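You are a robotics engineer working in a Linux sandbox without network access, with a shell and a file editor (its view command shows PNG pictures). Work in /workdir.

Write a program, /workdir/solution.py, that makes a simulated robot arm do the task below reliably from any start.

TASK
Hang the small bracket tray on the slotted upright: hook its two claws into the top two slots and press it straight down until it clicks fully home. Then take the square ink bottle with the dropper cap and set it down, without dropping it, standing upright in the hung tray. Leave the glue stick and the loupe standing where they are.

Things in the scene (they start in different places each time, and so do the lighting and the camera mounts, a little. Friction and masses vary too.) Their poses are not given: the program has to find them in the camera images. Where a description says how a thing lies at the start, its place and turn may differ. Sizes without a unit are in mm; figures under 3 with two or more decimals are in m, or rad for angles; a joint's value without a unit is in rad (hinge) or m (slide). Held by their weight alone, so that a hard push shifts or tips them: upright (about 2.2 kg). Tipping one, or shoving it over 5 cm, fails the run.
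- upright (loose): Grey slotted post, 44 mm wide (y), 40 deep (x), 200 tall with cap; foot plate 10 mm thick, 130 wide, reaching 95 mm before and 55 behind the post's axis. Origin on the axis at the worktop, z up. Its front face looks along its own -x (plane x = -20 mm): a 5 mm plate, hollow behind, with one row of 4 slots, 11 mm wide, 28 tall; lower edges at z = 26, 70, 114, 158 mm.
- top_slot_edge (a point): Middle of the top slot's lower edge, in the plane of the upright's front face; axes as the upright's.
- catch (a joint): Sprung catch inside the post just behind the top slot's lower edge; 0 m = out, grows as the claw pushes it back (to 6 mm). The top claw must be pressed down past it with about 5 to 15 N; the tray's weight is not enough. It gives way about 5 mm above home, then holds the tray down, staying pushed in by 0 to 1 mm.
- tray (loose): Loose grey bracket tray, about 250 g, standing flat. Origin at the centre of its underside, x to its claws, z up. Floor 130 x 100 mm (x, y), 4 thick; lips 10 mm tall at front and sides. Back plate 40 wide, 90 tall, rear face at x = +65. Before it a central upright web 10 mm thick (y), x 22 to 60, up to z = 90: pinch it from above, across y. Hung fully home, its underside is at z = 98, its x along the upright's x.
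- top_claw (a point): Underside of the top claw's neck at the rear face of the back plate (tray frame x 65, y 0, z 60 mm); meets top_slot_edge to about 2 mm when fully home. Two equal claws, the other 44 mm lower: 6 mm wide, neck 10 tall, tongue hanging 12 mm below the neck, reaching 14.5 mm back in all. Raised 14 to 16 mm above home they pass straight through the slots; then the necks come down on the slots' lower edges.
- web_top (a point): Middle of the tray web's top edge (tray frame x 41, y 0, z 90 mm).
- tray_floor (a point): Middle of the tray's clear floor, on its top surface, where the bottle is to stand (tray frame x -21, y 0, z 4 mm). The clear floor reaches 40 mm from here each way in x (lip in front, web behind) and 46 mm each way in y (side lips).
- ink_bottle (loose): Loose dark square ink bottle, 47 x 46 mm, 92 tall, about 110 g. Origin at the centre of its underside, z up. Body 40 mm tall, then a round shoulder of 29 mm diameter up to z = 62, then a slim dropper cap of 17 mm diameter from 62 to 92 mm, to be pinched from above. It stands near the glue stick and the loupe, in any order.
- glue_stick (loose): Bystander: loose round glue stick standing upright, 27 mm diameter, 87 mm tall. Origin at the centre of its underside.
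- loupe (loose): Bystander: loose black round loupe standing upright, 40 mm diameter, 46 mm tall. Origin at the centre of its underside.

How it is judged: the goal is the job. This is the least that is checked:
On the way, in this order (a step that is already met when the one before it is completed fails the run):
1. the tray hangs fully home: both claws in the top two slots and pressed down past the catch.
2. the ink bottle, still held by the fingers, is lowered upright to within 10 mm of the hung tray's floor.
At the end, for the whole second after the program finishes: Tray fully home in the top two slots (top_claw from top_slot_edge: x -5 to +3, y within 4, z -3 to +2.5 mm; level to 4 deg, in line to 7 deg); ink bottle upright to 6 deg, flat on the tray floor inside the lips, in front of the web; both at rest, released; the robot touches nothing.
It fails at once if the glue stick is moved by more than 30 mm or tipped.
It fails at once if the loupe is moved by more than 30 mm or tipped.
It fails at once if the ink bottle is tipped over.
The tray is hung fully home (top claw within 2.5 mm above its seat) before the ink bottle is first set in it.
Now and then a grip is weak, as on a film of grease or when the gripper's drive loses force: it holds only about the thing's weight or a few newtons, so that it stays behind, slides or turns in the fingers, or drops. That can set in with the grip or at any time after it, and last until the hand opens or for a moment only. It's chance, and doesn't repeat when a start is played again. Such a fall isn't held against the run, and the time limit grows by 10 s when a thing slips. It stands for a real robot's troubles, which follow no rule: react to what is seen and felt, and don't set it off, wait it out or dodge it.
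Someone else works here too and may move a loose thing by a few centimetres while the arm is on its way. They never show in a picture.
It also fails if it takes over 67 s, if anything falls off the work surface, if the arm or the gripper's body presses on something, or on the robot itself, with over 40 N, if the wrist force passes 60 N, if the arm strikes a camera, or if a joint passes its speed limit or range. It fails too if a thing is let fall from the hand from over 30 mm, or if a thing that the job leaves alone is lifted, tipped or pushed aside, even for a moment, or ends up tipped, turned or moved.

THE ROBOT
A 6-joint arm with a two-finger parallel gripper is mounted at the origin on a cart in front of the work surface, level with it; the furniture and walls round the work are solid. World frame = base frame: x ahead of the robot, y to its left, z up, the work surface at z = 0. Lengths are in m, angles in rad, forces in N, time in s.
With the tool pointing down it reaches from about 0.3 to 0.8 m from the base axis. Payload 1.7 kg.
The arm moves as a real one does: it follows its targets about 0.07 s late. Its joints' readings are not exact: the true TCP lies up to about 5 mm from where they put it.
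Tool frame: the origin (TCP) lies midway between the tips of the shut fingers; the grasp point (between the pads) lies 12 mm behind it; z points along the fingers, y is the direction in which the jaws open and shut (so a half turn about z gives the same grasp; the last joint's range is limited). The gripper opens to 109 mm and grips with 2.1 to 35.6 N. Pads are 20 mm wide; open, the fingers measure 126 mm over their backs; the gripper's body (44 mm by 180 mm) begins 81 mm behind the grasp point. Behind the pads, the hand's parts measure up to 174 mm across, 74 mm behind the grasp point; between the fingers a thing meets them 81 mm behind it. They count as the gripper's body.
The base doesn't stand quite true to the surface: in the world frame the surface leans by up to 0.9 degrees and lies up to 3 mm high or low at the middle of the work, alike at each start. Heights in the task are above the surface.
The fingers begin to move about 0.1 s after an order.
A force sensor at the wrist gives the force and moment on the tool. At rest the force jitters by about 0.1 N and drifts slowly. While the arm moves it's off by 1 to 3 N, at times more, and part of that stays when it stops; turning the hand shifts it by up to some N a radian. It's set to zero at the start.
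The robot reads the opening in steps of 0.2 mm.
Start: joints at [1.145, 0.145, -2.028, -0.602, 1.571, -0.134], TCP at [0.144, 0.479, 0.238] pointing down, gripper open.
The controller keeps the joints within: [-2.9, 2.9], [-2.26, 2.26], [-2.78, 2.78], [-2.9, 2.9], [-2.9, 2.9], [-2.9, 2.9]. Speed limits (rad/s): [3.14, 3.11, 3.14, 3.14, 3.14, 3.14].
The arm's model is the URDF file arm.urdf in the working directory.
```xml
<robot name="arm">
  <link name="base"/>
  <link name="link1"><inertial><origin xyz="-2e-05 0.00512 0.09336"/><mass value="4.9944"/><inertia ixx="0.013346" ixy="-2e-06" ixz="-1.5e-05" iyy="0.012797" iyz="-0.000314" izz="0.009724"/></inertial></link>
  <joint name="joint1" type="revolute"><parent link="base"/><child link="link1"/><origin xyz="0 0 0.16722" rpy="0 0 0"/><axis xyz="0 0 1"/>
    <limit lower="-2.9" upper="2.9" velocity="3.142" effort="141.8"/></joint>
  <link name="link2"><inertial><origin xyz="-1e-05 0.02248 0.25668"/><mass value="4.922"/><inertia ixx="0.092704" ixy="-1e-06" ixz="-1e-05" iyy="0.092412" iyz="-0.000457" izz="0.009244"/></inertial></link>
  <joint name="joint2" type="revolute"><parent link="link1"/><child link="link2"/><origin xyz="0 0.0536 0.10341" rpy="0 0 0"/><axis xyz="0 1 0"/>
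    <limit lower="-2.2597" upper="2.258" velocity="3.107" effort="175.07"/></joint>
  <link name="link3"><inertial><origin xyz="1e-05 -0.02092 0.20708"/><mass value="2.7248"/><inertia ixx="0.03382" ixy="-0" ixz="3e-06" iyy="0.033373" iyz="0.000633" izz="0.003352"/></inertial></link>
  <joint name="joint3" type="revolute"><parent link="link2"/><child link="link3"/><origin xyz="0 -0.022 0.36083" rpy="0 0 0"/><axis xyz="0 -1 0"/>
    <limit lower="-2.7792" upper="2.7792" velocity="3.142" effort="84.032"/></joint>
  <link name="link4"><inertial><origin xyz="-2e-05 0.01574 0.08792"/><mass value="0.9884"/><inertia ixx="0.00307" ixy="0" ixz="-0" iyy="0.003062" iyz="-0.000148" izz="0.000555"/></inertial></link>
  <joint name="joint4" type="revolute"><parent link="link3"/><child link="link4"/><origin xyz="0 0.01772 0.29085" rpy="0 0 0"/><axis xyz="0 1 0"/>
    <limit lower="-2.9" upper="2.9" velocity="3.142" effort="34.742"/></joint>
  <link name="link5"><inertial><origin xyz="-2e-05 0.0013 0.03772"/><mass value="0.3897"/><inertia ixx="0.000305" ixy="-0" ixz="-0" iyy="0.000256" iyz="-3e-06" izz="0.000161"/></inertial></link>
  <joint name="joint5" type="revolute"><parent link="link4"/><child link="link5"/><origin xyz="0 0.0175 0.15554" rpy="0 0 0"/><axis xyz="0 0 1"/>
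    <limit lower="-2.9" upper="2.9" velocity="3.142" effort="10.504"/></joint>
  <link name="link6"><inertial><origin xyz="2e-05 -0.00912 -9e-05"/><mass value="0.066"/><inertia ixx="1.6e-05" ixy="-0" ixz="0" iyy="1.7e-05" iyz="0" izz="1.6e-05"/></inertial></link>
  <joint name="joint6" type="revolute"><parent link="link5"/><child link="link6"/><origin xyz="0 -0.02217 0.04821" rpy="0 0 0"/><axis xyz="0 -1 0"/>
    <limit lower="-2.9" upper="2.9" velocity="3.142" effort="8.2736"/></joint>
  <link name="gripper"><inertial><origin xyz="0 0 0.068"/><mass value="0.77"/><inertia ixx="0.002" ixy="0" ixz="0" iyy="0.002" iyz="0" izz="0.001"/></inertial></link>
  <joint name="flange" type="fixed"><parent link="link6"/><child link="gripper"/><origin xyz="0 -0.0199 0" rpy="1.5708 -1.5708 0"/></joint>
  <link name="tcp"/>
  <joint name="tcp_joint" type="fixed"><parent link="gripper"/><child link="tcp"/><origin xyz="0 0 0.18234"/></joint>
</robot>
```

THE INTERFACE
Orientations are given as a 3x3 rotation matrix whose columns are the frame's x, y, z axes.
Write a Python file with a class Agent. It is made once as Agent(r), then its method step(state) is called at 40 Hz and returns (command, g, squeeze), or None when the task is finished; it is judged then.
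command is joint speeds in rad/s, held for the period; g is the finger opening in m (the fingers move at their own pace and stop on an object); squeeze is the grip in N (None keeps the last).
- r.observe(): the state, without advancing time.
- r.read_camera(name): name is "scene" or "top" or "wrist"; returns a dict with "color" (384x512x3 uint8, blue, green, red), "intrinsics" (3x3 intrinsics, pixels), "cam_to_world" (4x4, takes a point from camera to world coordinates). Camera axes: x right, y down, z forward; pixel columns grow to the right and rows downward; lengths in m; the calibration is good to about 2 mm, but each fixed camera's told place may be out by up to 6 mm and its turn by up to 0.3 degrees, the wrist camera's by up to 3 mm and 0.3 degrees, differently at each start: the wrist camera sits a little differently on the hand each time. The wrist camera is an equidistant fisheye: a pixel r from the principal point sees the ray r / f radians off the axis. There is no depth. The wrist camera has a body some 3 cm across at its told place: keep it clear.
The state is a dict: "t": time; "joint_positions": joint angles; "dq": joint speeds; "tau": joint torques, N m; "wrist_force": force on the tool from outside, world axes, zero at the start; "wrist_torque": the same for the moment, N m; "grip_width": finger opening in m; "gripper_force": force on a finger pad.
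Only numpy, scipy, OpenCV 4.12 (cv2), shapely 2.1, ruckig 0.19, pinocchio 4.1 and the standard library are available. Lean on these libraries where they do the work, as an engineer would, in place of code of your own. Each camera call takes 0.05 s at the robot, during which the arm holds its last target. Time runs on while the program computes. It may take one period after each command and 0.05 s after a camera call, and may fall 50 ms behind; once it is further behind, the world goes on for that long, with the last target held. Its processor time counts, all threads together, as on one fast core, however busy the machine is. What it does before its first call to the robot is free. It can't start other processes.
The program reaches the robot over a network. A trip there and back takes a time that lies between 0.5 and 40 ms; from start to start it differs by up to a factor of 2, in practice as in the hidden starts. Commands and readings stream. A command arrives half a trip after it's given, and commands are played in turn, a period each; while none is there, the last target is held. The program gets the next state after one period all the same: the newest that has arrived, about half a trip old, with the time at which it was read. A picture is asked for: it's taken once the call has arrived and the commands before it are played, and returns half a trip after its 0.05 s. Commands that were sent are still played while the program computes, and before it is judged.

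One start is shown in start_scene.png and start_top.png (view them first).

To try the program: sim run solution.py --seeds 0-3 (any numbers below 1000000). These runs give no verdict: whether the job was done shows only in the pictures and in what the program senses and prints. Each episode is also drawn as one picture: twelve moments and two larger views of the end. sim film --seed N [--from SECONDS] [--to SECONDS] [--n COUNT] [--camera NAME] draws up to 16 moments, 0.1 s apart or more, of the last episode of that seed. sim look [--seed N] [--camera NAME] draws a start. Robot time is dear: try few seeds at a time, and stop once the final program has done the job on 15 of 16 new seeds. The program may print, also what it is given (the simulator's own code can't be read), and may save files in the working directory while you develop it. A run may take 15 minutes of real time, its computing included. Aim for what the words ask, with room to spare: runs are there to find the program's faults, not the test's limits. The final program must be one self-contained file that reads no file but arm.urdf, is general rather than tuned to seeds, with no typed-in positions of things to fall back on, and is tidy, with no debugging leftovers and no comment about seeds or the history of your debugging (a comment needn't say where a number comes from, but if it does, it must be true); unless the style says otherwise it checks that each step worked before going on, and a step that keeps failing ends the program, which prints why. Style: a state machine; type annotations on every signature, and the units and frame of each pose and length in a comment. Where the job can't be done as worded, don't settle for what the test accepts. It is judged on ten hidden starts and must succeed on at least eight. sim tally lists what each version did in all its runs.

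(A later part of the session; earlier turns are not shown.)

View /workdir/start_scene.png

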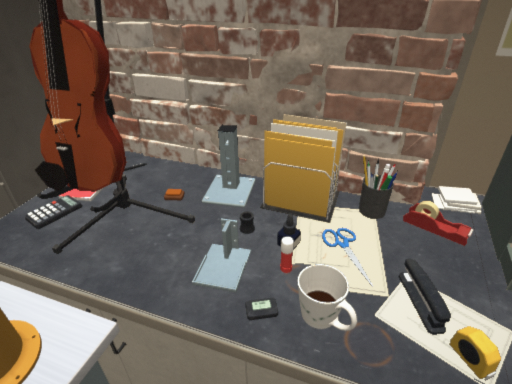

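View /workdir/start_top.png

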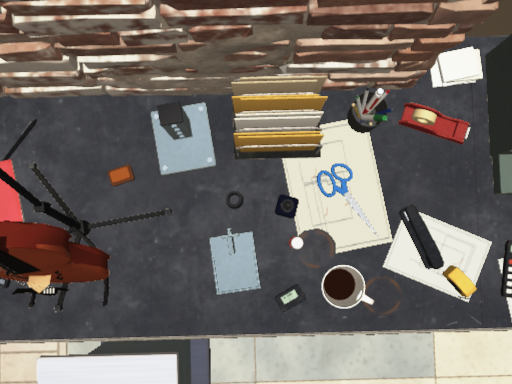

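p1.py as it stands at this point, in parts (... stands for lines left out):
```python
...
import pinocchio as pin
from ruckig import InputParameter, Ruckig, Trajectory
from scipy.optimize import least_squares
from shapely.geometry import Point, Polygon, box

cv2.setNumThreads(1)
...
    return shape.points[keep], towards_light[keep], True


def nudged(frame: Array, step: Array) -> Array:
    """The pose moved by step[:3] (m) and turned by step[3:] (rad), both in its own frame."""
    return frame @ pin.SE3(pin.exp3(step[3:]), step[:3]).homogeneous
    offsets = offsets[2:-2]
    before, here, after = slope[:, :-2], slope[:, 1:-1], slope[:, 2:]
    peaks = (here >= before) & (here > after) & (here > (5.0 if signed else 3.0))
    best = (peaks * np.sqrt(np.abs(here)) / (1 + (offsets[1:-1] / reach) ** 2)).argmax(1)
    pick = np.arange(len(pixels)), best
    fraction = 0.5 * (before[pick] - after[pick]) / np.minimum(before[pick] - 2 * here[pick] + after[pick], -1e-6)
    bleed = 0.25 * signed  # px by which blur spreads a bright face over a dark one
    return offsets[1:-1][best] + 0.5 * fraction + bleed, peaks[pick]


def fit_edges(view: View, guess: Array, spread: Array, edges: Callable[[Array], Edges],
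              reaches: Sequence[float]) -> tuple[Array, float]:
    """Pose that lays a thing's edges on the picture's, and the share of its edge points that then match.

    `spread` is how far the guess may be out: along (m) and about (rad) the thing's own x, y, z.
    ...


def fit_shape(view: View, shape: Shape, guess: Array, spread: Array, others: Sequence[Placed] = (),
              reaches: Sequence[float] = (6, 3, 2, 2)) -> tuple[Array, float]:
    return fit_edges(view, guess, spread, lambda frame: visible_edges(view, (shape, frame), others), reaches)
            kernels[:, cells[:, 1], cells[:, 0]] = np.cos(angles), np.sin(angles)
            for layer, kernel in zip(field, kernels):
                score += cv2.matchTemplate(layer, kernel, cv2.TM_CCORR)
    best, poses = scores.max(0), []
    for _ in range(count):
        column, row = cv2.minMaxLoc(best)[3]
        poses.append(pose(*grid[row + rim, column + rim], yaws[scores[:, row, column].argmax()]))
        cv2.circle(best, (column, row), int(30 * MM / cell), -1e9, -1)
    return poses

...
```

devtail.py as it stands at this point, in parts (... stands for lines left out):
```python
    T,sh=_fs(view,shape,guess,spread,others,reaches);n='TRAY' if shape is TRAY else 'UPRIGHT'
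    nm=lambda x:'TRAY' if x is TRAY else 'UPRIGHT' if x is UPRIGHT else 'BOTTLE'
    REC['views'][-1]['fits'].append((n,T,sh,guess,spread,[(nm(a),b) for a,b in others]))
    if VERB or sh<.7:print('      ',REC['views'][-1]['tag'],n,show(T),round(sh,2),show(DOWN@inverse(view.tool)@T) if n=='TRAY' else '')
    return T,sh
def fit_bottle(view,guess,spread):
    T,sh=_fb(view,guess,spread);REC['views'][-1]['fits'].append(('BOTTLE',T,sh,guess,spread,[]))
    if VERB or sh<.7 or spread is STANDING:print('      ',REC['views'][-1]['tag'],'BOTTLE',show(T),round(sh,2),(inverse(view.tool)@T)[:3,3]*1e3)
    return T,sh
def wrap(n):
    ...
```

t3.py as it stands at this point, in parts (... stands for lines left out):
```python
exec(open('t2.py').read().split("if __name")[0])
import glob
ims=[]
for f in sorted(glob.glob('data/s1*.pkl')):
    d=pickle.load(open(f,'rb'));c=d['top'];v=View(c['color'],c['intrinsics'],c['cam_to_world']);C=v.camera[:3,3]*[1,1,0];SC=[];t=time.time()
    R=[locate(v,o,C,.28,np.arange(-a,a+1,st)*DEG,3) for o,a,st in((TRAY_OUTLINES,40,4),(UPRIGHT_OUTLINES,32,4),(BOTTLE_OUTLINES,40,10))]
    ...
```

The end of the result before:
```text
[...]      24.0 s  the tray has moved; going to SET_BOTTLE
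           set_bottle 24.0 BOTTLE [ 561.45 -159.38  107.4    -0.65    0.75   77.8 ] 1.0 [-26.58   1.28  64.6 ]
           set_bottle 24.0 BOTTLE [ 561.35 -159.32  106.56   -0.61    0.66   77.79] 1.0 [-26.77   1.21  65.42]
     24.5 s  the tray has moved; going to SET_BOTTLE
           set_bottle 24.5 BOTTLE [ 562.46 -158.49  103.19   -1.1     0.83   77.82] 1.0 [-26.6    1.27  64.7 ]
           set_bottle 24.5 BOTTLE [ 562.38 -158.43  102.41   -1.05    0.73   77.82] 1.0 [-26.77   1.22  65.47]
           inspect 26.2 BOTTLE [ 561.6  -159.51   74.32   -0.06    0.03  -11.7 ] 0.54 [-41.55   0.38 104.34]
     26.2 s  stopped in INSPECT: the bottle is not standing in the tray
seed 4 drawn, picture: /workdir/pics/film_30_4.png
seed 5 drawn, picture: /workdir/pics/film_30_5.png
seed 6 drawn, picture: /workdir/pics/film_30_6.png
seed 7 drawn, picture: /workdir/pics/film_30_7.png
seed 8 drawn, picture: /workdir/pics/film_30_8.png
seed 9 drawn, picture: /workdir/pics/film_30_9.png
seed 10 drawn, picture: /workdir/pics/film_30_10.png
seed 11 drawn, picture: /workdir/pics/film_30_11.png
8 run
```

```bash
cd /workdir; python3 - <<'E'
from rv import *
ims=[]
for id,t0,t1 in(('85965',5,8),('21587',7,8),('63142',14,16),('63142',23,27),('32910',14,15),('32910',22,30)):
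    R=pickle.load(open(f'data/r{id}.pkl','rb'))
    for d in R['views']:
        if t0<=float(d['tag'].split()[1])<=t1:
            ims.append(draw(d))
            for f in d['fits']:print(id,d['tag'],f[0],show(f[1]),round(f[2],2),show(DOWN@inverse(d['v']['tool'])@f[1]))
grid(ims,5)
R=pickle.load(open('data/r83560.pkl','rb'));print([l[1] for l in R['log'][-40::8]])
R=pickle.load(open('data/r85965.pkl','rb'))
L=[l for l in R['log'] if 5<=l[0]['t']<=14];t=[l[0]['t'] for l in L]
P=np.array([base.fk(l[0]['joint_positions'])[:3,3] for l in L])*1e3
plot(t,[('pos',P-P[-1]),('F',[l[0]['wrist_force'] for l in L]),('grip',[(l[0]['grip_width']*1e3,l[0]['gripper_force']) for l in L])])
E
```

View /workdir/pics/a.png

View /workdir/pics/b.png

```text
85965 grasp_tray 5.6 TRAY [ 396.98 -257.75   -7.86   -0.12    0.44  -16.23] 0.98 [ -39.3    -0.28 -105.27    0.21    0.08    0.05]
85965 grasp_tray 6.5 TRAY [ 397.09 -257.61   -7.29   -0.09    0.34  -16.3 ] 0.95 [-37.98   0.14 -61.6    0.02  -0.15  -0.07]
85965 grasp_tray 7.6 TRAY [ 409.6  -261.98    3.25   -0.07   -9.21  -16.1 ] 0.94 [-25.5   -0.26 -69.41   0.16  -9.35   0.08]
21587 grasp_tray 7.7 TRAY [ 420.01 -293.4     3.57   -0.24   -9.13  -21.44] 0.97 [-25.69  -1.01 -69.64   0.08  -9.18  -0.06]
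63142 press 14.4 TRAY [ 578.26 -164.66   87.43   -0.85   -1.54  -13.61] 1.0 [-38.77  -0.83 -62.87  -0.31  -0.67  -0.32]
63142 press 14.4 UPRIGHT [ 659.61 -185.15   -9.03   -0.34    0.03  -13.57] 0.58 [  43.66   -1.14 -160.59    0.2     0.9    -0.26]
63142 release_tray 15.7 TRAY [ 578.18 -164.79   86.35   -0.76   -0.8   -13.38] 1.0 [ -21.51   -0.56 -106.61   -0.38   -0.9     0.2 ]
63142 release_tray 15.7 UPRIGHT [ 661.24 -185.53   -9.42   -0.29    0.2   -13.58] 0.96 [  64.27   -0.59 -202.22    0.09    0.1    -0.  ]
63142 set_bottle 23.4 BOTTLE [ 555.5  -158.85  118.32   -0.76    0.71   77.85] 1.0 [-26.28  -1.05 -64.37 -11.61  16.21 -36.46]
63142 set_bottle 23.4 BOTTLE [ 555.41 -158.78  117.37   -0.71    0.61   77.89] 1.0 [-26.5   -0.99 -65.3  -11.54  16.12 -36.39]
63142 set_bottle 23.4 TRAY [ 584.87 -165.12   78.38   -0.76   -0.8   -13.39] 1.0 [ -55.39  -25.56  -96.75  -16.35  -11.51 -124.39]
63142 set_bottle 24.0 BOTTLE [ 561.45 -159.38  107.4    -0.65    0.75   77.8 ] 1.0 [-26.58  -1.28 -64.6  -11.86  16.26 -36.62]
63142 set_bottle 24.0 BOTTLE [ 561.35 -159.32  106.56   -0.61    0.66   77.79] 1.0 [-26.77  -1.21 -65.42 -11.81  16.17 -36.61]
63142 set_bottle 24.0 TRAY [ 583.52 -163.76   70.3    -0.76   -0.8   -13.34] 0.89 [ -50.56  -19.93  -95.58  -16.4   -11.83 -124.35]
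63142 set_bottle 24.5 BOTTLE [ 562.46 -158.49  103.19   -1.1     0.83   77.82] 1.0 [-26.6   -1.27 -64.7  -11.81  16.23 -36.62]
63142 set_bottle 24.5 BOTTLE [ 562.38 -158.43  102.41   -1.05    0.73   77.82] 1.0 [-26.77  -1.22 -65.47 -11.76  16.14 -36.6 ]
63142 set_bottle 24.5 TRAY [ 583.48 -163.88   70.3    -0.76   -0.8   -13.42] 0.97 [ -49.58  -18.35  -91.78  -16.26  -11.38 -124.59]
63142 inspect 26.2 BOTTLE [ 561.6  -159.51   74.32   -0.06    0.03  -11.7 ] 0.54 [ -41.55   -0.38 -104.34  -15.86  -10.18 -123.11]
32910 press 14.5 TRAY [ 522.88 -191.59   79.86   -0.24   -0.95  -10.38] 0.0 [-37.39   1.84 -63.54   0.28  -0.9    0.08]
32910 set_bottle 23.0 BOTTLE [ 497.83 -187.81  116.82   -0.73    0.3    79.48] 1.0 [-27.89   2.04 -66.2   -3.62  19.61 -10.74]
32910 set_bottle 23.0 BOTTLE [ 497.84 -187.72  115.63   -0.72    0.18   79.5 ] 1.0 [-28.19   2.04 -67.35  -3.6   19.49 -10.71]
32910 set_bottle 23.0 TRAY [ 523.07 -195.2    87.17   -0.16   -0.87  -10.09] 0.89 [-44.68 -22.9  -92.02 -19.52  -3.4  -99.07]
32910 inspect 25.6 BOTTLE [ 499.3  -187.79   89.68   -0.03   -0.18  -10.24] 0.99 [ -41.98    1.66 -104.81  -19.29   -2.78  -99.61]
[array([-0.89,  0.4 , -1.94, -0.77,  1.92, -1.59]), array([-0.82,  0.39, -1.85, -0.57,  1.9 , -1.91]), array([-0.74,  0.4 , -1.76, -0.39,  1.85, -2.22]), array([-0.65,  0.42, -1.67, -0.26,  1.78, -2.51]), array([-0.55,  0.44, -1.61, -0.17,  1.7 , -2.76])]
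```

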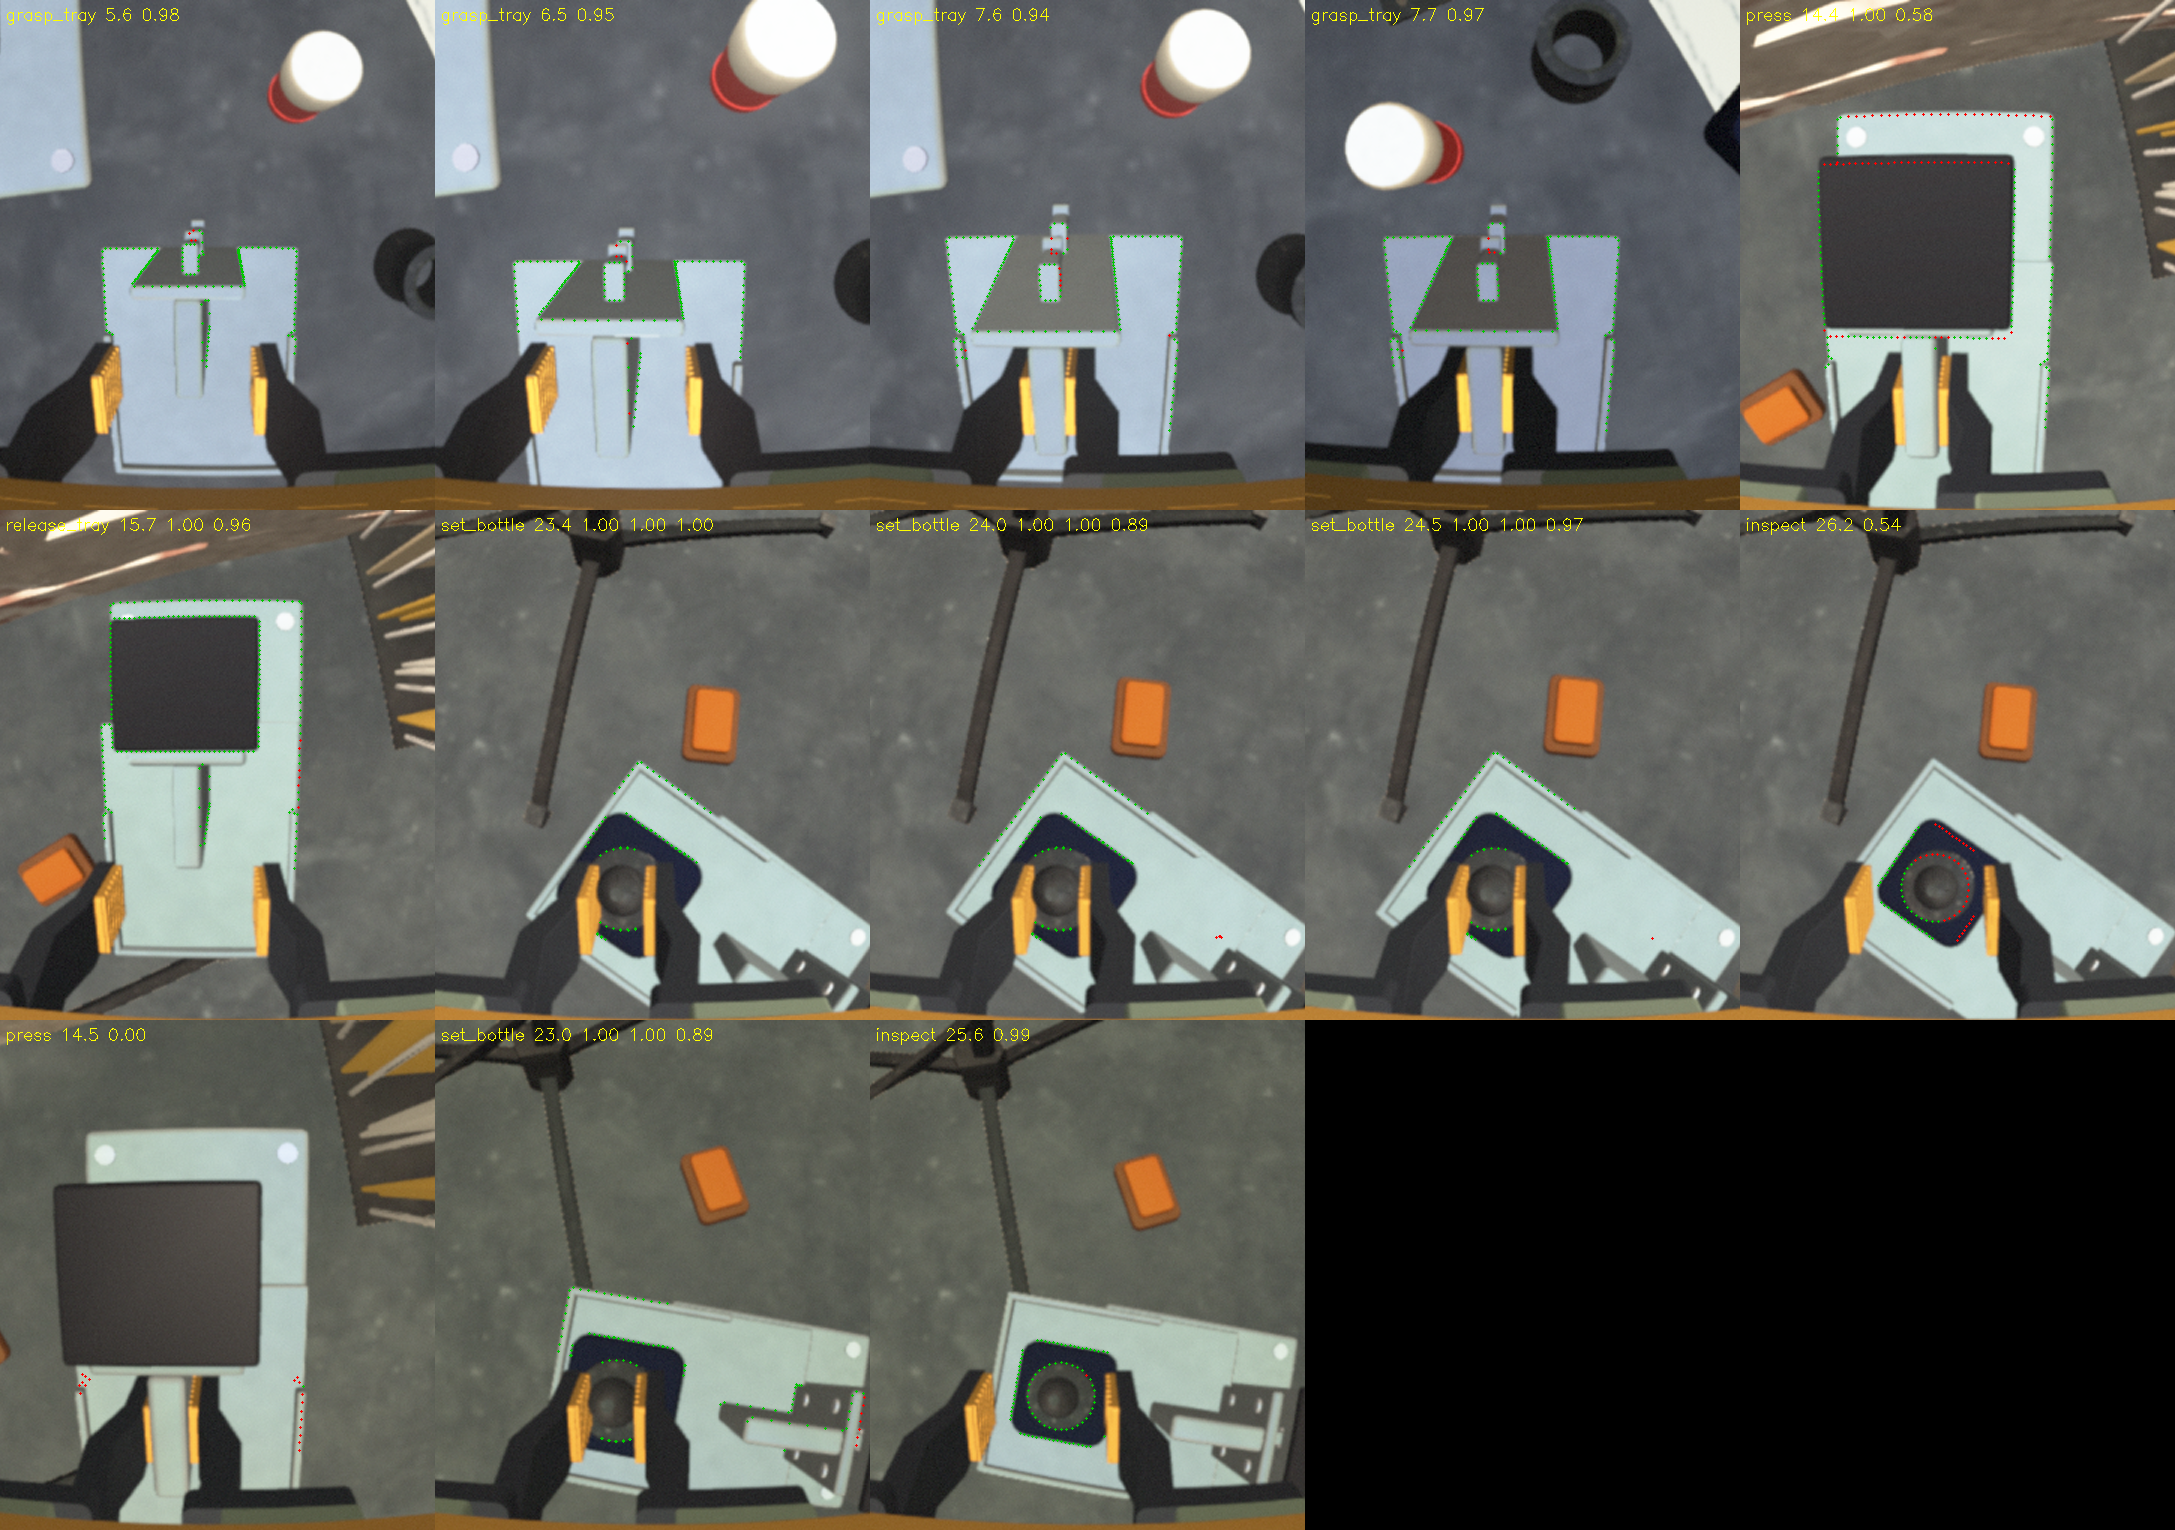

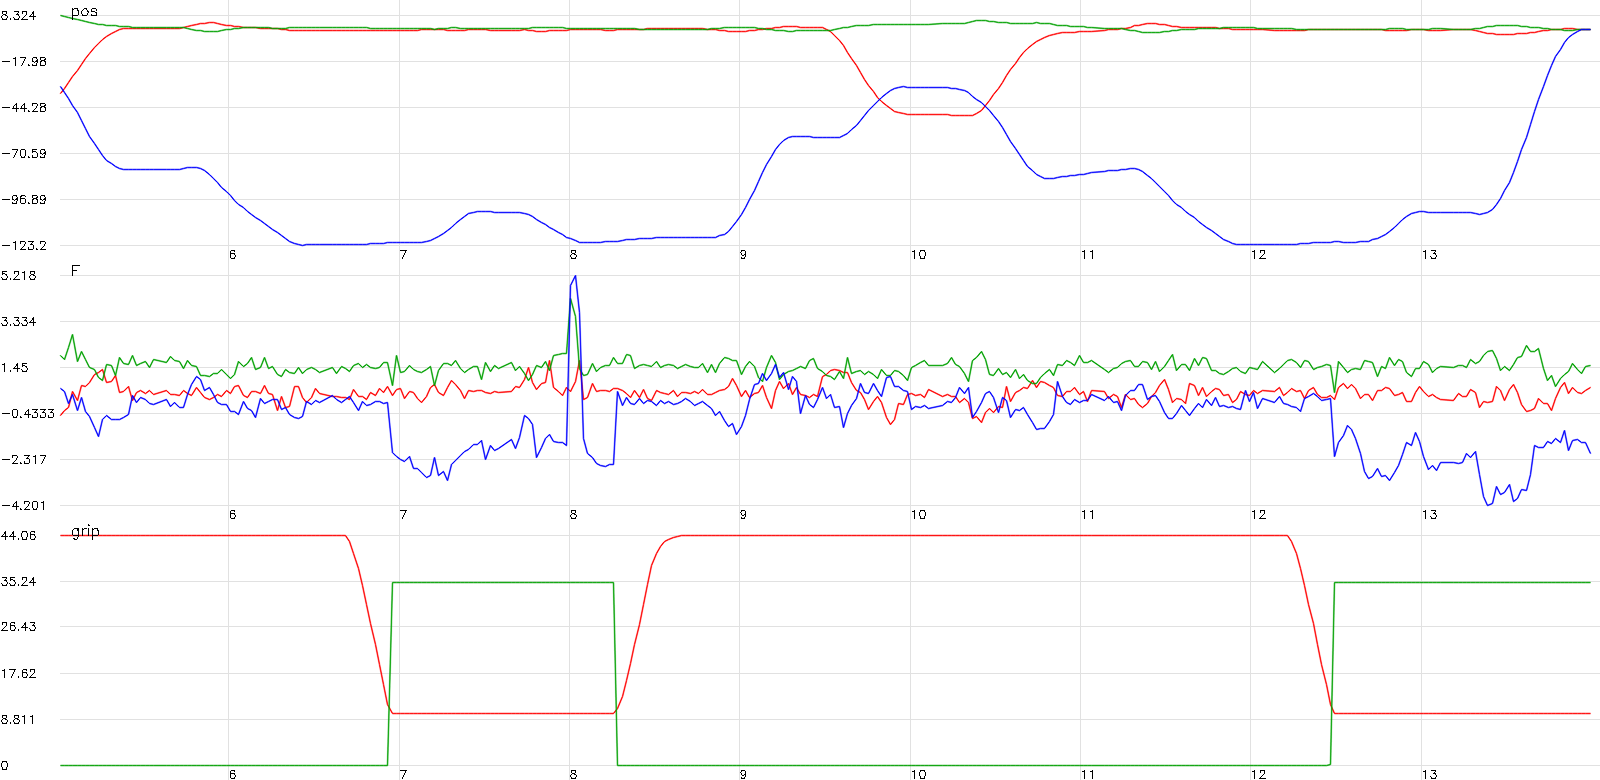

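```bash
cd /workdir; python3 - <<'E'
from ed import *
s=open('p2.py').read()
s=between(s,"    def move(self","    def guarded",'''    def move(self, goal: Array, speed: float = 0.3, stop: Callable[[], bool] | None = None, bow: float = 0.0) -> Steps:
        """Move the tool to a pose at `speed` (m/s). Returns False if `stop` halted it on the way.

        The path is straight, or bent towards the robot (world -x) by `bow` (m) in its middle.
        """
        start = self.aim
        turn = pin.log3(goal[:3, :3] @ start[:3, :3].T)
        length = max(distance(start, goal), 0.2 * float(np.linalg.norm(turn)))
        bend = np.array([-min(bow, distance(start, goal) / 4), 0.0, 0.0])
        for share in profile(length, speed, 0.9):
            if stop is not None and stop():
                self.wanted = np.array(self.state["joint_positions"])
                return False
            if np.linalg.norm(self.forces[-1]) > self.CRASH_FORCE:
                raise GiveUp("the hand ran into something")
            place = start[:3, 3] + share * (goal[:3, 3] - start[:3, 3]) + 4 * share * (1 - share) * bend
            self.wanted = self.solve(pin.SE3(pin.exp3(share * turn) @ start[:3, :3], place).homogeneous)
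            yield
        return True

''')
s=sub(s,"    LAG = 5  # periods between a target and the reading that follows it\n","    LAG = 4  # periods between a target and the reading that follows it\n    CRASH_FORCE = 38.0  # N\n")
s=sub(s,"maxlen=self.LAG)","maxlen=self.LAG + 1)")
s=sub(s,"if pace > 0.2:","if pace > 0.25:")
s=between(s,"# --------------------------------------------------------------------------------------------------------- job",None,'''# --------------------------------------------------------------------------------------------------------- job

UP = np.array([0.0, 0.0, 1.0])  # world
TUCK_RADIUS, TUCK_HEIGHT = 0.22, 0.33  # m, world: the tool swings round this close to the base, clear of the desk
BOW = 40 * MM  # m by which transfers bend towards the robot, away from the tall things at the back of the desk

TRAY_GRASP = pose(38 * MM, 0, 63 * MM) @ DOWN  # tool in the tray frame
TRAY_HOME = pose(-85 * MM, 0, 98 * MM)  # hung tray in the upright frame
TOP_CLAW = np.array([65, 0, 60]) * MM  # m, tray frame
TOP_SLOT_EDGE = np.array([-20, 0, 158]) * MM  # m, upright frame
ENTRY_RISES = (15 * MM, 16.5 * MM, 13.5 * MM)  # m above home to pass the claws through the slots, tried in turn
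STANDOFF = 27 * MM  # m between back plate and post while lining up
PRESS_FORCE = 22.0  # N
WEB = 10 * MM  # m thick
WEB_OPENING = 44 * MM  # m between the fingers on the way to the web

# The hand leans back from the bottle. That keeps it off whatever stands behind the bottle, and after about a
# quarter turn it holds the wrist out to the right of the tray.
BOTTLE_GRASP = pose(3 * MM, 0, 70 * MM, pitch=-20 * DEG) @ DOWN  # tool in a level frame at the bottle's origin
SET_DOWN_HEADINGS = (45 * DEG, 100 * DEG)  # rad, range for the tool's x axis in the tray frame
BOTTLE_SEAT = pose(-22 * MM, 0, 4 * MM)  # standing bottle in the tray frame
BOTTLE_RISE = 28 * MM  # m above the seat while carried: clears the lips even if the bottle slides in the fingers
CAP = 17 * MM  # m across
CAP_OPENING = 38 * MM  # m between the fingers on the way to the cap

# How far a guessed pose may be out: m along, then rad about, the thing's own x, y, z.
LOOSE = np.array([0.01, 0.01, 0.005, 0.01, 0.01, 0.1])
SLIDING = np.array([0.01, 0.01, 0.001, 0.005, 0.005, 0.1])  # at a known height
STEADY = np.array([0.005, 0.005, 0.001, 0.002, 0.002, 0.02])  # seen a moment ago
HELD = np.array([0.005, 0.003, 0.005, 0.01, 0.05, 0.02])  # the tray in the fingers or on its claws
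# Poses to try about a guess, in the guess's own frame.
NEAR_TRIALS = np.array([pose(x * MM, y * MM, z * MM, yaw * DEG) for x, y, z, yaw in
                        product(range(-6, 7, 2), range(-6, 7, 2), (-8, 0, 8), (-3, 0, 3))])
LEVEL_TRIALS = NEAR_TRIALS[NEAR_TRIALS[:, 2, 3] == 0]
SLIP_TRIALS = np.array([TRAY_GRASP @ pose(x * MM, 0, z * MM, pitch=pitch * DEG) @ inverse(TRAY_GRASP)
                        for x, z, pitch in product(range(-8, 9, 2), range(-8, 33, 4), range(-8, 33, 2))])
TURNS = np.arange(-40, 41, 4) * DEG  # rad, headings at which to look for the tray or the upright
BOTTLE_TURNS = np.arange(-40, 41, 10) * DEG  # rad
GOOD_FIT, SURE_FIT = 0.6, 0.8  # share of a thing's edge points that match the picture
TRIES = 6  # times a state may be entered


class State(Enum):
    SURVEY = auto()
    SWING_IN = auto()
    SIGHT_TRAY = auto()
    GRASP_TRAY = auto()
    CARRY_TRAY = auto()
    LINE_UP = auto()
    INSERT = auto()
    PRESS = auto()
    RELEASE_TRAY = auto()
    SIGHT_BOTTLE = auto()
    GRASP_BOTTLE = auto()
    CARRY_BOTTLE = auto()
    SET_BOTTLE = auto()
    INSPECT = auto()
    DONE = auto()
    # recoveries
    BACK_OUT = auto()
    REGRIP_TRAY = auto()
    PUT_TRAY_BACK = auto()
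    PUT_BOTTLE_BACK = auto()


def footprint(frame: Array, x0: float, x1: float, half_y: float) -> Polygon:
    """World plan (m) of a rectangle given in mm in a level frame."""
    corners = np.array([[x0, -half_y, 0], [x1, -half_y, 0], [x1, half_y, 0], [x0, half_y, 0]]) * MM
    return Polygon(apply(frame, corners)[:, :2])


class Agent:
    """State machine. Each state is the method of its name, which runs for many periods and returns the next state."""

    def __init__(self, r: Any) -> None:
        self.arm = Arm(r)
        self.tray = self.upright = self.bottle = np.eye(4)  # latest known poses, world
        self.picked_from = np.eye(4)  # tool pose at the latest grasp, world
        self.last_hold = np.eye(4)  # tool pose when the fingers last had something between them, world
        self.held = np.eye(4)  # the grasped thing in the tool frame
        self.side_error = 0.0  # m along tool y at which the wrist camera sees the middle of the jaws
        self.entry_rises = deque(ENTRY_RISES)
        self.bottle_set_down = False
        self.machine = self.run()

    def step(self, state: dict[str, Any]) -> tuple[Array, float, float] | None:
        self.arm.sense(state)
        if self.arm.opening == 0 and self.arm.width > WEB / 2:
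            self.last_hold = self.arm.tool
        try:
            next(self.machine)
        except StopIteration:
            return None
        return self.arm.command()

    def run(self) -> Steps:
        state, entries = State.SURVEY, Counter()
        try:
            while state is not State.DONE:
                entries[state] += 1
                if entries[state] > TRIES:
                    raise GiveUp("the step keeps failing")
                state = yield from getattr(self, state.name.lower())()
            self.say("done: the tray hangs home and the bottle stands in it")
        except GiveUp as reason:
            self.say(f"stopped in {state.name}: {reason}")

    def say(self, text: str) -> None:
        print(f"{self.arm.state['t']:5.1f} s  {text}")

    def retry(self, state: State, reason: str) -> State:
        self.say(f"{reason}; going to {state.name}")
        return state

    # ---- finding things

    def find(self, view: View, thing: Placed, others: Sequence[Placed], height_known: bool = False) -> Array | None:
        """Pose of the tray or the upright, which may have been moved from its given pose; None if it is not seen."""
        shape, guess = thing
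        spread, trials = (SLIDING, LEVEL_TRIALS) if height_known else (LOOSE, NEAR_TRIALS)
        fits = [fit_shape(view, shape, guess, spread, others)] if height_known else []
        if not fits or best(fits)[1] < SURE_FIT:
            fits.append(search_shape(view, shape, guess, spread, others, trials))
        if best(fits)[1] < SURE_FIT:
            outlines = TRAY_OUTLINES if shape is TRAY else UPRIGHT_OUTLINES
            for start in locate(view, outlines, guess[:3, 3], 80 * MM, yaw_of(guess) + TURNS, 2):
                fits.append(search_shape(view, shape, start, spread, others, trials))
        found, share = best(fits)
        return found if share > GOOD_FIT else None

    def find_bottle(self, view: View, guess: Array, reach: float) -> Array | None:
        """Pose of the standing bottle within `reach` (m) of the guess; None if it is not seen."""
        found, share = fit_bottle(view, locate(view, BOTTLE_OUTLINES, guess[:3, 3], reach, BOTTLE_TURNS)[0], SLIDING)
        return found if share > GOOD_FIT else None

    def survey(self) -> Steps:
        view = self.arm.look("top")
        below = view.camera[:3, 3] * [1, 1, 0]  # m, world
        self.tray = locate(view, TRAY_OUTLINES, below, 0.28, TURNS)[0]
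        self.upright = locate(view, UPRIGHT_OUTLINES, below, 0.36, TURNS)[0]
        self.bottle = locate(view, BOTTLE_OUTLINES, below, 0.28, BOTTLE_TURNS)[0]
        if fit_shape(view, TRAY, self.tray, SLIDING)[1] < 0.4:
            return self.retry(State.SURVEY, "the top camera shows no tray")
        yield
        return State.SWING_IN

    def swing_in(self) -> Steps:
        arm = self.arm
        start = np.arctan2(arm.aim[1, 3], arm.aim[0, 3])
        joints = arm.solve(pose(yaw=start) @ pose(TUCK_RADIUS, 0, TUCK_HEIGHT) @ DOWN)
        yield from arm.swing(joints)
        turn = np.arctan2(self.tray[1, 3], self.tray[0, 3]) - start
        yield from arm.swing(joints + [turn, 0, 0, 0, 0, 0])
        return State.SIGHT_TRAY

    # ---- the tray

    def pinching(self, thickness: float) -> bool:
        """Whether the fingers are shut on something about `thickness` (m) thick."""
        return abs(self.arm.width - thickness) < 4 * MM

    def track_tray(self, view: View) -> bool:
        """Update the pose of the tray in the hand; False if it is not there."""
        if not self.pinching(WEB):
            return False
        guess, others = view.tool @ self.held, [(UPRIGHT, self.upright)]
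        fits = [fit_shape(view, TRAY, guess, HELD, others)]
        if best(fits)[1] < SURE_FIT:
            fits.append(search_shape(view, TRAY, guess, HELD, others, SLIP_TRIALS))
        found, share = best(fits)
        if share > GOOD_FIT:
            self.tray, self.held = found, inverse(view.tool) @ found
        return share > GOOD_FIT

    def tray_secure(self, view: View) -> bool:
        """Whether the tray sits in the hand much as it was grasped."""
        if not self.track_tray(view):
            return False
        slip = inverse(self.held @ TRAY_GRASP)
        return bool(np.linalg.norm(slip[:3, 3]) < 7 * MM and tilt_of(slip) < 2 * DEG)

    def track_upright(self, view: View) -> bool:
        """Update the upright's pose from a view with the tray at its post; False if it is not where it was."""
        found, share = fit_shape(view, UPRIGHT, self.upright, STEADY, [(TRAY, self.tray)], (7, 3, 2))
        if share > GOOD_FIT:
            self.upright = found
        return share > GOOD_FIT

    def claw_offset(self) -> Array:
        """Top claw from the top slot's lower edge; m, upright axes."""
        return apply(inverse(self.upright) @ self.tray, TOP_CLAW) - TOP_SLOT_EDGE

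    def claws_within(self, height: float) -> bool:
        """Whether the claws are through their slots and at most `height` (m) above home."""
        x, y, z = self.claw_offset()
        return bool(-5 * MM < x < 3 * MM and abs(y) < 4 * MM and -6 * MM < z < height)

    def tool_for_tray(self, gap: float, side: float = 0.0) -> Array:
        """Tool pose that holds the tray at entry height, `gap` before the post and `side` to its left (m)."""
        return self.upright @ pose(-gap, side, self.entry_rises[0]) @ TRAY_HOME @ inverse(self.held)

    def clear_post(self) -> Steps:
        """Draw the held tray straight back if its claws are close to the post."""
        shortfall = 45 * MM + self.claw_offset()[0]
        if shortfall > 0:
            yield from self.arm.move(shifted(self.arm.aim, *(-shortfall * self.upright[:3, 0])), 0.1)

    def sight_tray(self) -> Steps:
        arm = self.arm
        arm.opening = WEB_OPENING
        yield from arm.move(levelled(self.tray) @ pose(-10 * MM, -10 * MM, 150 * MM) @ DOWN)
        yield from arm.settle()
        found = self.find(arm.look(), (TRAY, self.tray), [(UPRIGHT, self.upright)])
        if found is None:
            self.tray = locate(arm.look("scene"), TRAY_OUTLINES, self.tray[:3, 3], 0.12, 1.5 * TURNS)[0]
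            return self.retry(State.SIGHT_TRAY, "the tray is not where it was")
        self.tray = found
        return State.GRASP_TRAY

    def grasp_tray(self) -> Steps:
        arm = self.arm
        yield from arm.move(shifted(self.tray @ TRAY_GRASP, z=42 * MM))
        yield from arm.settle()
        found = self.find(arm.look(), (TRAY, self.tray), [(UPRIGHT, self.upright)])
        if found is None:
            return self.retry(State.SIGHT_TRAY, "the tray is not under the hand")
        moved, self.tray = distance(found, self.tray), found
        if moved > 6 * MM:
            return self.retry(State.GRASP_TRAY, "the tray has moved")
        self.picked_from = self.tray @ TRAY_GRASP @ pose(y=-self.side_error)
        free = yield from arm.guarded(self.picked_from, 0.07, 6.0)
        yield from arm.settle(1 * MM)
        view = arm.look()
        found, share = fit_shape(view, TRAY, self.tray, LOOSE, [(UPRIGHT, self.upright)])
        if not free or share < GOOD_FIT or distance(found, self.tray) > 5 * MM:
            yield from arm.move(shifted(self.picked_from, z=42 * MM))
            return self.retry(State.SIGHT_TRAY, "the web is not between the fingers")
        self.held = inverse(view.tool) @ found
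        yield from arm.grip(0.0)
        yield from arm.move(shifted(self.picked_from, z=15 * MM), 0.1)
        yield from arm.settle()
        if not self.tray_secure(arm.look()):
            return self.retry(State.PUT_TRAY_BACK, "the tray did not come up square with the hand")
        self.side_error = float(apply(self.held, TRAY_GRASP[:3, 3])[1])
        return State.CARRY_TRAY

    def carry_tray(self) -> Steps:
        arm = self.arm
        goal = self.tool_for_tray(65 * MM, -25 * MM)
        yield from self.clear_post()
        for waypoint, bow in ((shifted(arm.aim, z=goal[2, 3] - arm.aim[2, 3]), 0.0), (goal, BOW / 2)):
            yield from arm.move(waypoint, bow=bow)
            yield from arm.settle()
            view = arm.look()
            if not self.tray_secure(view):
                return self.retry(State.PUT_TRAY_BACK, "the tray slipped on the way")
        found = self.find(view, (UPRIGHT, self.upright), [(TRAY, self.tray)])
        if found is None:
            self.upright = locate(arm.look("scene"), UPRIGHT_OUTLINES, self.upright[:3, 3], 0.06, TURNS)[0]
            return self.retry(State.CARRY_TRAY, "the upright is not where it was")
        self.upright = found
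        return State.LINE_UP

    def line_up(self) -> Steps:
        arm = self.arm
        free = yield from arm.guarded(self.tool_for_tray(STANDOFF), 0.08, 6.0)
        yield from arm.settle()
        view = arm.look()
        if not self.tray_secure(view):
            return self.retry(State.PUT_TRAY_BACK, "the tray slipped before the post")
        if not (free and self.track_upright(view)):
            return self.retry(State.CARRY_TRAY, "the upright has moved")
        if np.linalg.norm(self.claw_offset() - [-STANDOFF, 0, self.entry_rises[0]]) > 4 * MM:
            return self.retry(State.LINE_UP, "the claws are not before the slots")
        return State.INSERT

    def insert(self) -> Steps:
        arm = self.arm
        inwards, gap = self.upright[:3, 0], -self.claw_offset()[0]
        arm.tare()
        if (yield from arm.feed(self.tool_for_tray(gap), inwards, gap - 3 * MM, 3.5)):
            yield from arm.push(inwards, 5 * MM, 0.008, 1.8)
        yield from arm.wait(0.1)
        view = arm.look()
        if self.track_tray(view) and self.track_upright(view) and self.claws_within(20 * MM):
            return State.PRESS
        return self.retry(State.BACK_OUT, "the claws did not go in")

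    def press(self) -> Steps:
        arm = self.arm
        before, height = arm.tool, max(self.claw_offset()[2], 0.0)
        firm = yield from arm.push(-self.upright[:3, 2], height + 14 * MM, 0.022, PRESS_FORCE)
        yield from arm.relax()
        if firm:
            missed = height - (before[2, 3] - arm.tool[2, 3]) > 11 * MM
        else:  # either the fingers slid down the web, or the tray went down before the post
            missed = self.track_tray(arm.look()) and self.claw_offset()[2] < -8 * MM
        if missed:
            yield from arm.move(shifted(before, *(-1 * MM * self.upright[:3, 0])), 0.02, lambda: arm.force[2] < -6.0)
            return self.retry(State.BACK_OUT, "the tongues did not drop behind the slots")
        return State.RELEASE_TRAY

    def release_tray(self) -> Steps:
        arm = self.arm
        yield from arm.grip(WEB_OPENING)
        yield from arm.move(shifted(self.upright @ TRAY_HOME @ TRAY_GRASP, z=42 * MM) @ pose(-15 * MM), 0.15)
        yield from arm.settle()
        view = arm.look()
        found = self.find(view, (UPRIGHT, self.upright), [(TRAY, self.upright @ TRAY_HOME)], height_known=True)
        if found is not None:
            self.upright = found
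        home = self.upright @ TRAY_HOME
        self.tray, share = search_shape(view, TRAY, home, HELD, [(UPRIGHT, self.upright)], NEAR_TRIALS)
        if share < GOOD_FIT:
            self.tray = levelled(self.upright @ pose(-110 * MM, 0, 5 * MM))
            return self.retry(State.SIGHT_TRAY, "the tray does not hang on the post")
        if not self.claws_within(1.5 * MM):
            return self.retry(State.REGRIP_TRAY, "the tray is not fully home")
        return State.SIGHT_BOTTLE

    def back_out(self) -> Steps:
        arm = self.arm
        inwards = self.upright[:3, 0]
        yield from arm.relax()
        goal = shifted(arm.aim, *(-18 * MM * inwards))
        if not (yield from arm.move(goal, 0.02, lambda: bool(arm.force @ inwards > 5.0))):
            return self.retry(State.PRESS, "the claws have hooked in the slots")
        self.entry_rises.rotate(-1)
        return State.LINE_UP

    def regrip_tray(self) -> Steps:
        arm = self.arm
        goal = self.tray @ TRAY_GRASP @ pose(y=-self.side_error)
        yield from arm.move(shifted(goal, z=35 * MM))
        yield from arm.guarded(goal, 0.07, 6.0)
        yield from arm.settle(1 * MM)
        arm.tare()
        self.held = inverse(arm.tool) @ self.tray
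        yield from arm.grip(0.0)
        return State.PRESS

    def put_tray_back(self) -> Steps:
        """Stand the tray where it came from, or let it lie if it has left the hand."""
        arm = self.arm
        floor = self.picked_from[2, 3]  # m, world: tool height with the tray standing
        if self.pinching(WEB) and np.linalg.norm((arm.aim - self.picked_from)[:2, 3]) > 10 * MM:
            yield from self.clear_post()
            droop = arm.tool[2, 3] - TRAY_GRASP[2, 3] - apply(self.tray, TRAY.points)[:, 2].min()
            height = arm.aim[2, 3] + np.clip(droop, 0.0, 40 * MM) - floor
            yield from arm.move(shifted(self.picked_from, z=height), bow=BOW / 2)
        if self.pinching(WEB):
            yield from arm.guarded(shifted(self.picked_from, z=min(arm.aim[2, 3] - floor, 25 * MM)), 0.12, 8.0)
            yield from arm.push(-UP, arm.aim[2, 3] - floor, 0.04, 12.0)
            yield from arm.relax()
        self.tray = levelled(self.last_hold @ inverse(TRAY_GRASP))
        self.tray[2, 3] = floor - TRAY_GRASP[2, 3]
        yield from arm.grip(WEB_OPENING)
        yield from arm.move(shifted(arm.aim, z=max(floor + 50 * MM - arm.aim[2, 3], 0.0)))
        return State.SIGHT_TRAY

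    # ---- the bottle

    def bottle_on_desk(self) -> bool:
        return bool(self.bottle[2, 3] < self.tray[2, 3] - 20 * MM)

    def tool_at_bottle(self, rise: float) -> Array:
        """Tool pose `rise` (m) above the grasp of the bottle; turned if the hung tray or the post is in the way."""
        tray, tall = footprint(self.tray, -65, 65, 50), footprint(self.tray, 22, 107, 24)

        def merit(stance: Array) -> float:
            room = min(footprint(stance, -40, 15, 42).distance(tray), footprint(stance, -65, 15, 92).distance(tall))
            return min(room, 12 * MM) - abs(yaw_of(stance)) * MM

        headings = np.arange(-30, 61, 10) * DEG if self.bottle_on_desk() else [yaw_of(self.tray) + 70 * DEG]
        stance = max((pose(*self.bottle[:3, 3], heading) for heading in headings), key=merit)
        return shifted(stance @ BOTTLE_GRASP @ pose(y=-self.side_error), z=rise)

    def tool_at_seat(self, rise: float) -> Array:
        """Tool pose that holds the bottle `rise` (m) above its seat, as square to the tray as the wrist allows."""
        square = np.arange(4) * 90 * DEG - yaw_of(self.held_heading())
        return square

    def bottle_secure(self, view: View) -> bool:
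        """Whether the bottle sits in the hand as it was grasped. Follows it if it has slid."""
        guess = view.tool @ self.held
        fits = [fit_bottle(view, guess, LOOSE)]
        if best(fits)[1] < 0.9:
            fits.append(fit_bottle(view, shifted(guess, z=-14 * MM), LOOSE))
        found, share = best(fits)
        if not (self.pinching(CAP) and share > GOOD_FIT):
            return False
        if distance(found, guess) > 3 * MM:
            self.held = inverse(view.tool) @ levelled(found)
            return False
        return True

    def sight_bottle(self) -> Steps:
        arm = self.arm
        arm.opening = 70 * MM
        self.bottle = shifted(levelled(self.bottle), z=self.upright[2, 3] - self.bottle[2, 3])
        rise = self.tray[2, 3] + 105 * MM - self.tool_at_bottle(0.0)[2, 3]  # m, keeps the fingers above the web
        yield from arm.move(shifted(self.tool_at_bottle(rise), x=-45 * MM), bow=BOW)
        yield from arm.settle()
        found = self.find_bottle(arm.look(), self.bottle, 100 * MM)
        if found is None:
            self.bottle = locate(arm.look("scene"), BOTTLE_OUTLINES, self.bottle[:3, 3], 0.1, BOTTLE_TURNS)[0]
            return self.retry(State.SIGHT_BOTTLE, "the bottle is not seen standing where it was")
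        self.bottle = found
        return State.GRASP_BOTTLE

    def grasp_bottle(self) -> Steps:
        arm = self.arm
        arm.opening = CAP_OPENING
        yield from arm.move(self.tool_at_bottle(40 * MM))
        yield from arm.settle()
        found = self.find_bottle(arm.look(), self.bottle, 60 * MM)
        if found is None:
            return self.retry(State.SIGHT_BOTTLE, "the bottle is not under the hand")
        moved, self.bottle = distance(found, self.bottle), found
        if moved > 5 * MM:
            return self.retry(State.GRASP_BOTTLE, "the bottle has moved")
        self.picked_from = self.tool_at_bottle(0.0)
        free = yield from arm.guarded(self.picked_from, 0.06, 4.0)
        yield from arm.settle(0.7 * MM)
        found, share = fit_bottle(arm.look(), self.bottle, SLIDING)
        if not free or share < GOOD_FIT or distance(found, self.bottle) > 4 * MM:
            yield from arm.move(shifted(self.picked_from, z=40 * MM))
            return self.retry(State.GRASP_BOTTLE, "the cap is not between the fingers")
        yield from arm.grip(0.0)
        view = arm.look()
        self.held = inverse(view.tool) @ levelled(fit_bottle(view, found, LOOSE)[0])
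        yield from arm.move(shifted(self.picked_from, z=12 * MM), 0.1)
        yield from arm.settle()
        if not self.bottle_secure(arm.look()):
            return self.retry(State.PUT_BOTTLE_BACK, "the bottle did not come up with the hand")
        return State.CARRY_BOTTLE

    def carry_bottle(self) -> Steps:
        arm = self.arm
        goal = self.tool_at_seat(BOTTLE_RISE)
        overhang = 38 * MM - Point(self.bottle[:2, 3]).distance(footprint(self.tray, -65, 65, 50))
        if self.bottle_on_desk() and overhang > 0:
            side = np.sign(apply(inverse(self.tray), self.bottle[:3, 3])[1])
            yield from arm.move(shifted(arm.aim, *(overhang * side * self.tray[:3, 1])), 0.1)
        yield from arm.move(shifted(arm.aim, z=goal[2, 3] - arm.aim[2, 3]), 0.35)
        if self.pinching(CAP):
            yield from arm.move(goal, 0.35, bow=BOW)
        yield from arm.settle()
        return State.SET_BOTTLE if self.pinching(CAP) else self.bottle_lost()

    def bottle_lost(self) -> State:
        self.bottle = self.last_hold @ self.held
        over_tray = footprint(self.tray, -65, 65, 50).contains(Point(self.bottle[:2, 3]))
        return self.retry(State.INSPECT if over_tray else State.SIGHT_BOTTLE, "the bottle has left the hand")

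    def set_bottle(self) -> Steps:
        arm = self.arm
        view = arm.look()
        if not self.bottle_secure(view):
            self.say("the bottle has shifted in the fingers")
        hiding = [(BOTTLE, view.tool @ self.held), (UPRIGHT, self.upright)]
        found = self.find(view, (TRAY, self.tray), hiding, height_known=True)
        if found is not None and distance(found, self.tray) > 6 * MM:
            self.upright, self.tray = found @ inverse(self.tray) @ self.upright, found
            yield from arm.move(self.tool_at_seat(BOTTLE_RISE))
            yield from arm.settle()
            return self.retry(State.SET_BOTTLE, "the tray has moved")
        if (yield from arm.guarded(self.tool_at_seat(6 * MM), 0.04, 3.5)):
            yield from arm.push(-UP, 11 * MM, 0.012, 2.5)
        yield from arm.relax()
        self.bottle_set_down = self.pinching(CAP)
        yield from arm.grip(CAP_OPENING)
        return State.INSPECT

    def inspect(self) -> Steps:
        arm = self.arm
        seat = self.tray @ BOTTLE_SEAT
        arm.opening = CAP_OPENING
        yield from arm.move(shifted(arm.aim, z=seat[2, 3] + 112 * MM - arm.aim[2, 3]), 0.15)
        yield from arm.settle()
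        found = self.find_bottle(arm.look(), seat, 45 * MM)
        if found is None:
            self.bottle = self.last_hold @ self.held
            return self.retry(State.SIGHT_BOTTLE, "the bottle is not seen standing in the tray")
        self.bottle = found
        inside = footprint(self.tray, -62, 22, 47).contains(footprint(found, -23, 23, 23))
        if not (self.bottle_set_down and inside):
            return self.retry(State.GRASP_BOTTLE, "the bottle was not set down properly")
        return State.DONE

    def put_bottle_back(self) -> Steps:
        arm = self.arm
        yield from arm.guarded(self.picked_from, 0.03, 4.0)
        yield from arm.grip(CAP_OPENING)
        yield from arm.move(shifted(self.picked_from, z=40 * MM))
        return State.GRASP_BOTTLE
''')
s=between(s,"        square = np.arange(4)","    def bottle_secure",'''        turns = np.arange(-180, 180, 2) * DEG
        headings = (turns + yaw_of(inverse(self.held)) + np.pi) % (2 * np.pi) - np.pi
        allowed = turns[(headings > SET_DOWN_HEADINGS[0]) & (headings < SET_DOWN_HEADINGS[1])]
        turn = allowed[np.cos(4 * allowed).argmax()]
        return self.tray @ BOTTLE_SEAT @ pose(z=rise, yaw=turn) @ inverse(self.held)

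''')
open('p2.py','w').write(s)
s=open('p1.py').read()
s=sub(s,"from shapely.geometry import Point, Polygon, box","from shapely.geometry import Point, Polygon")
s=sub(s,"def nudged",'''Fit = tuple[Array, float]  # a pose, and the share of the thing's edge points that match the picture there


def best(fits: Sequence[Fit]) -> Fit:
    return max(fits, key=lambda fit: fit[1])


def nudged''')
s=s.replace("-> tuple[Array, float]:","-> Fit:")
s=sub(s,"    best = (peaks","    choice = (peaks");s=sub(s,"len(pixels)), best","len(pixels)), choice");s=sub(s,"[1:-1][best]","[1:-1][choice]")
s=sub(s,"best, poses = scores","peaks, poses = scores");s=sub(s,"minMaxLoc(best)","minMaxLoc(peaks)");s=sub(s,"cv2.circle(best,","cv2.circle(peaks,")
s=sub(s,'"""Pose that lays a thing\'s edges on the picture\'s, and the share of its edge points that then match.','"""Lay a thing\'s edges on the picture\'s, in one round for each of the `reaches` (px) within which to look.')
open('p1.py','w').write(s)
s=open('devtail.py').read()
s=sub(s,"spread is STANDING","spread is LOOSE");s=sub(s,"show(DOWN@inverse(view.tool)@T) if n=='TRAY'","show(DOWN@inverse(view.tool)@T) if n=='TRAY' and view.tool is not None")
open('devtail.py','w').write(s)
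E
sh mk.sh; python3 - <<'E'
from rv import *
import glob
for f in sorted(glob.glob('data/s1*.pkl')):
    d=pickle.load(open(f,'rb'));c=d['top'];v=View(c['color'],c['intrinsics'],c['cam_to_world']);C=v.camera[:3,3]*[1,1,0]
    T=locate(v,TRAY_OUTLINES,C,.28,TURNS)[0];U=locate(v,UPRIGHT_OUTLINES,C,.36,TURNS)[0];B=locate(v,BOTTLE_OUTLINES,C,.28,BOTTLE_TURNS)[0]
    c=d['scene'];w=View(c['color'],c['intrinsics'],c['cam_to_world']);o=np.array([.03,.03,0])
    print(round(fit_shape(v,TRAY,T,SLIDING)[1],2),round(fit_shape(v,UPRIGHT,U,SLIDING)[1],2),round(fit_bottle(v,B,SLIDING)[1],2),'scene',[round(1e3*distance(X,locate(w,O,X[:3,3]+o,r,y)[0])) for X,O,r,y in((T,TRAY_OUTLINES,.12,1.5*TURNS),(U,UPRIGHT_OUTLINES,.06,TURNS),(B,BOTTLE_OUTLINES,.1,BOTTLE_TURNS))])
E
```

```text
0.94 0.98 1.0 scene [11, 10, 9]
0.94 0.95 0.98 scene [6, 10, 51]
0.9 1.0 1.0 scene [12, 14, 43]
0.92 0.87 1.0 scene [6, 6, 7]
0.93 0.88 0.99 scene [2, 6, 2]
0.94 1.0 1.0 scene [6, 6, 6]
0.89 1.0 0.98 scene [4, 6, 4]
0.89 0.87 1.0 scene [12, 10, 10]
0.94 0.85 1.0 scene [12, 12, 129]
0.89 0.87 0.98 scene [4, 2, 6]
0.93 1.0 1.0 scene [0, 2, 2]
0.92 0.99 0.94 scene [0, 7, 98]
0.92 1.0 1.0 scene [9, 13, 9]
0.9 0.92 1.0 scene [11, 15, 10]
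0.92 1.0 1.0 scene [0, 3, 31]
0.9 0.85 1.0 scene [8, 16, 8]
```

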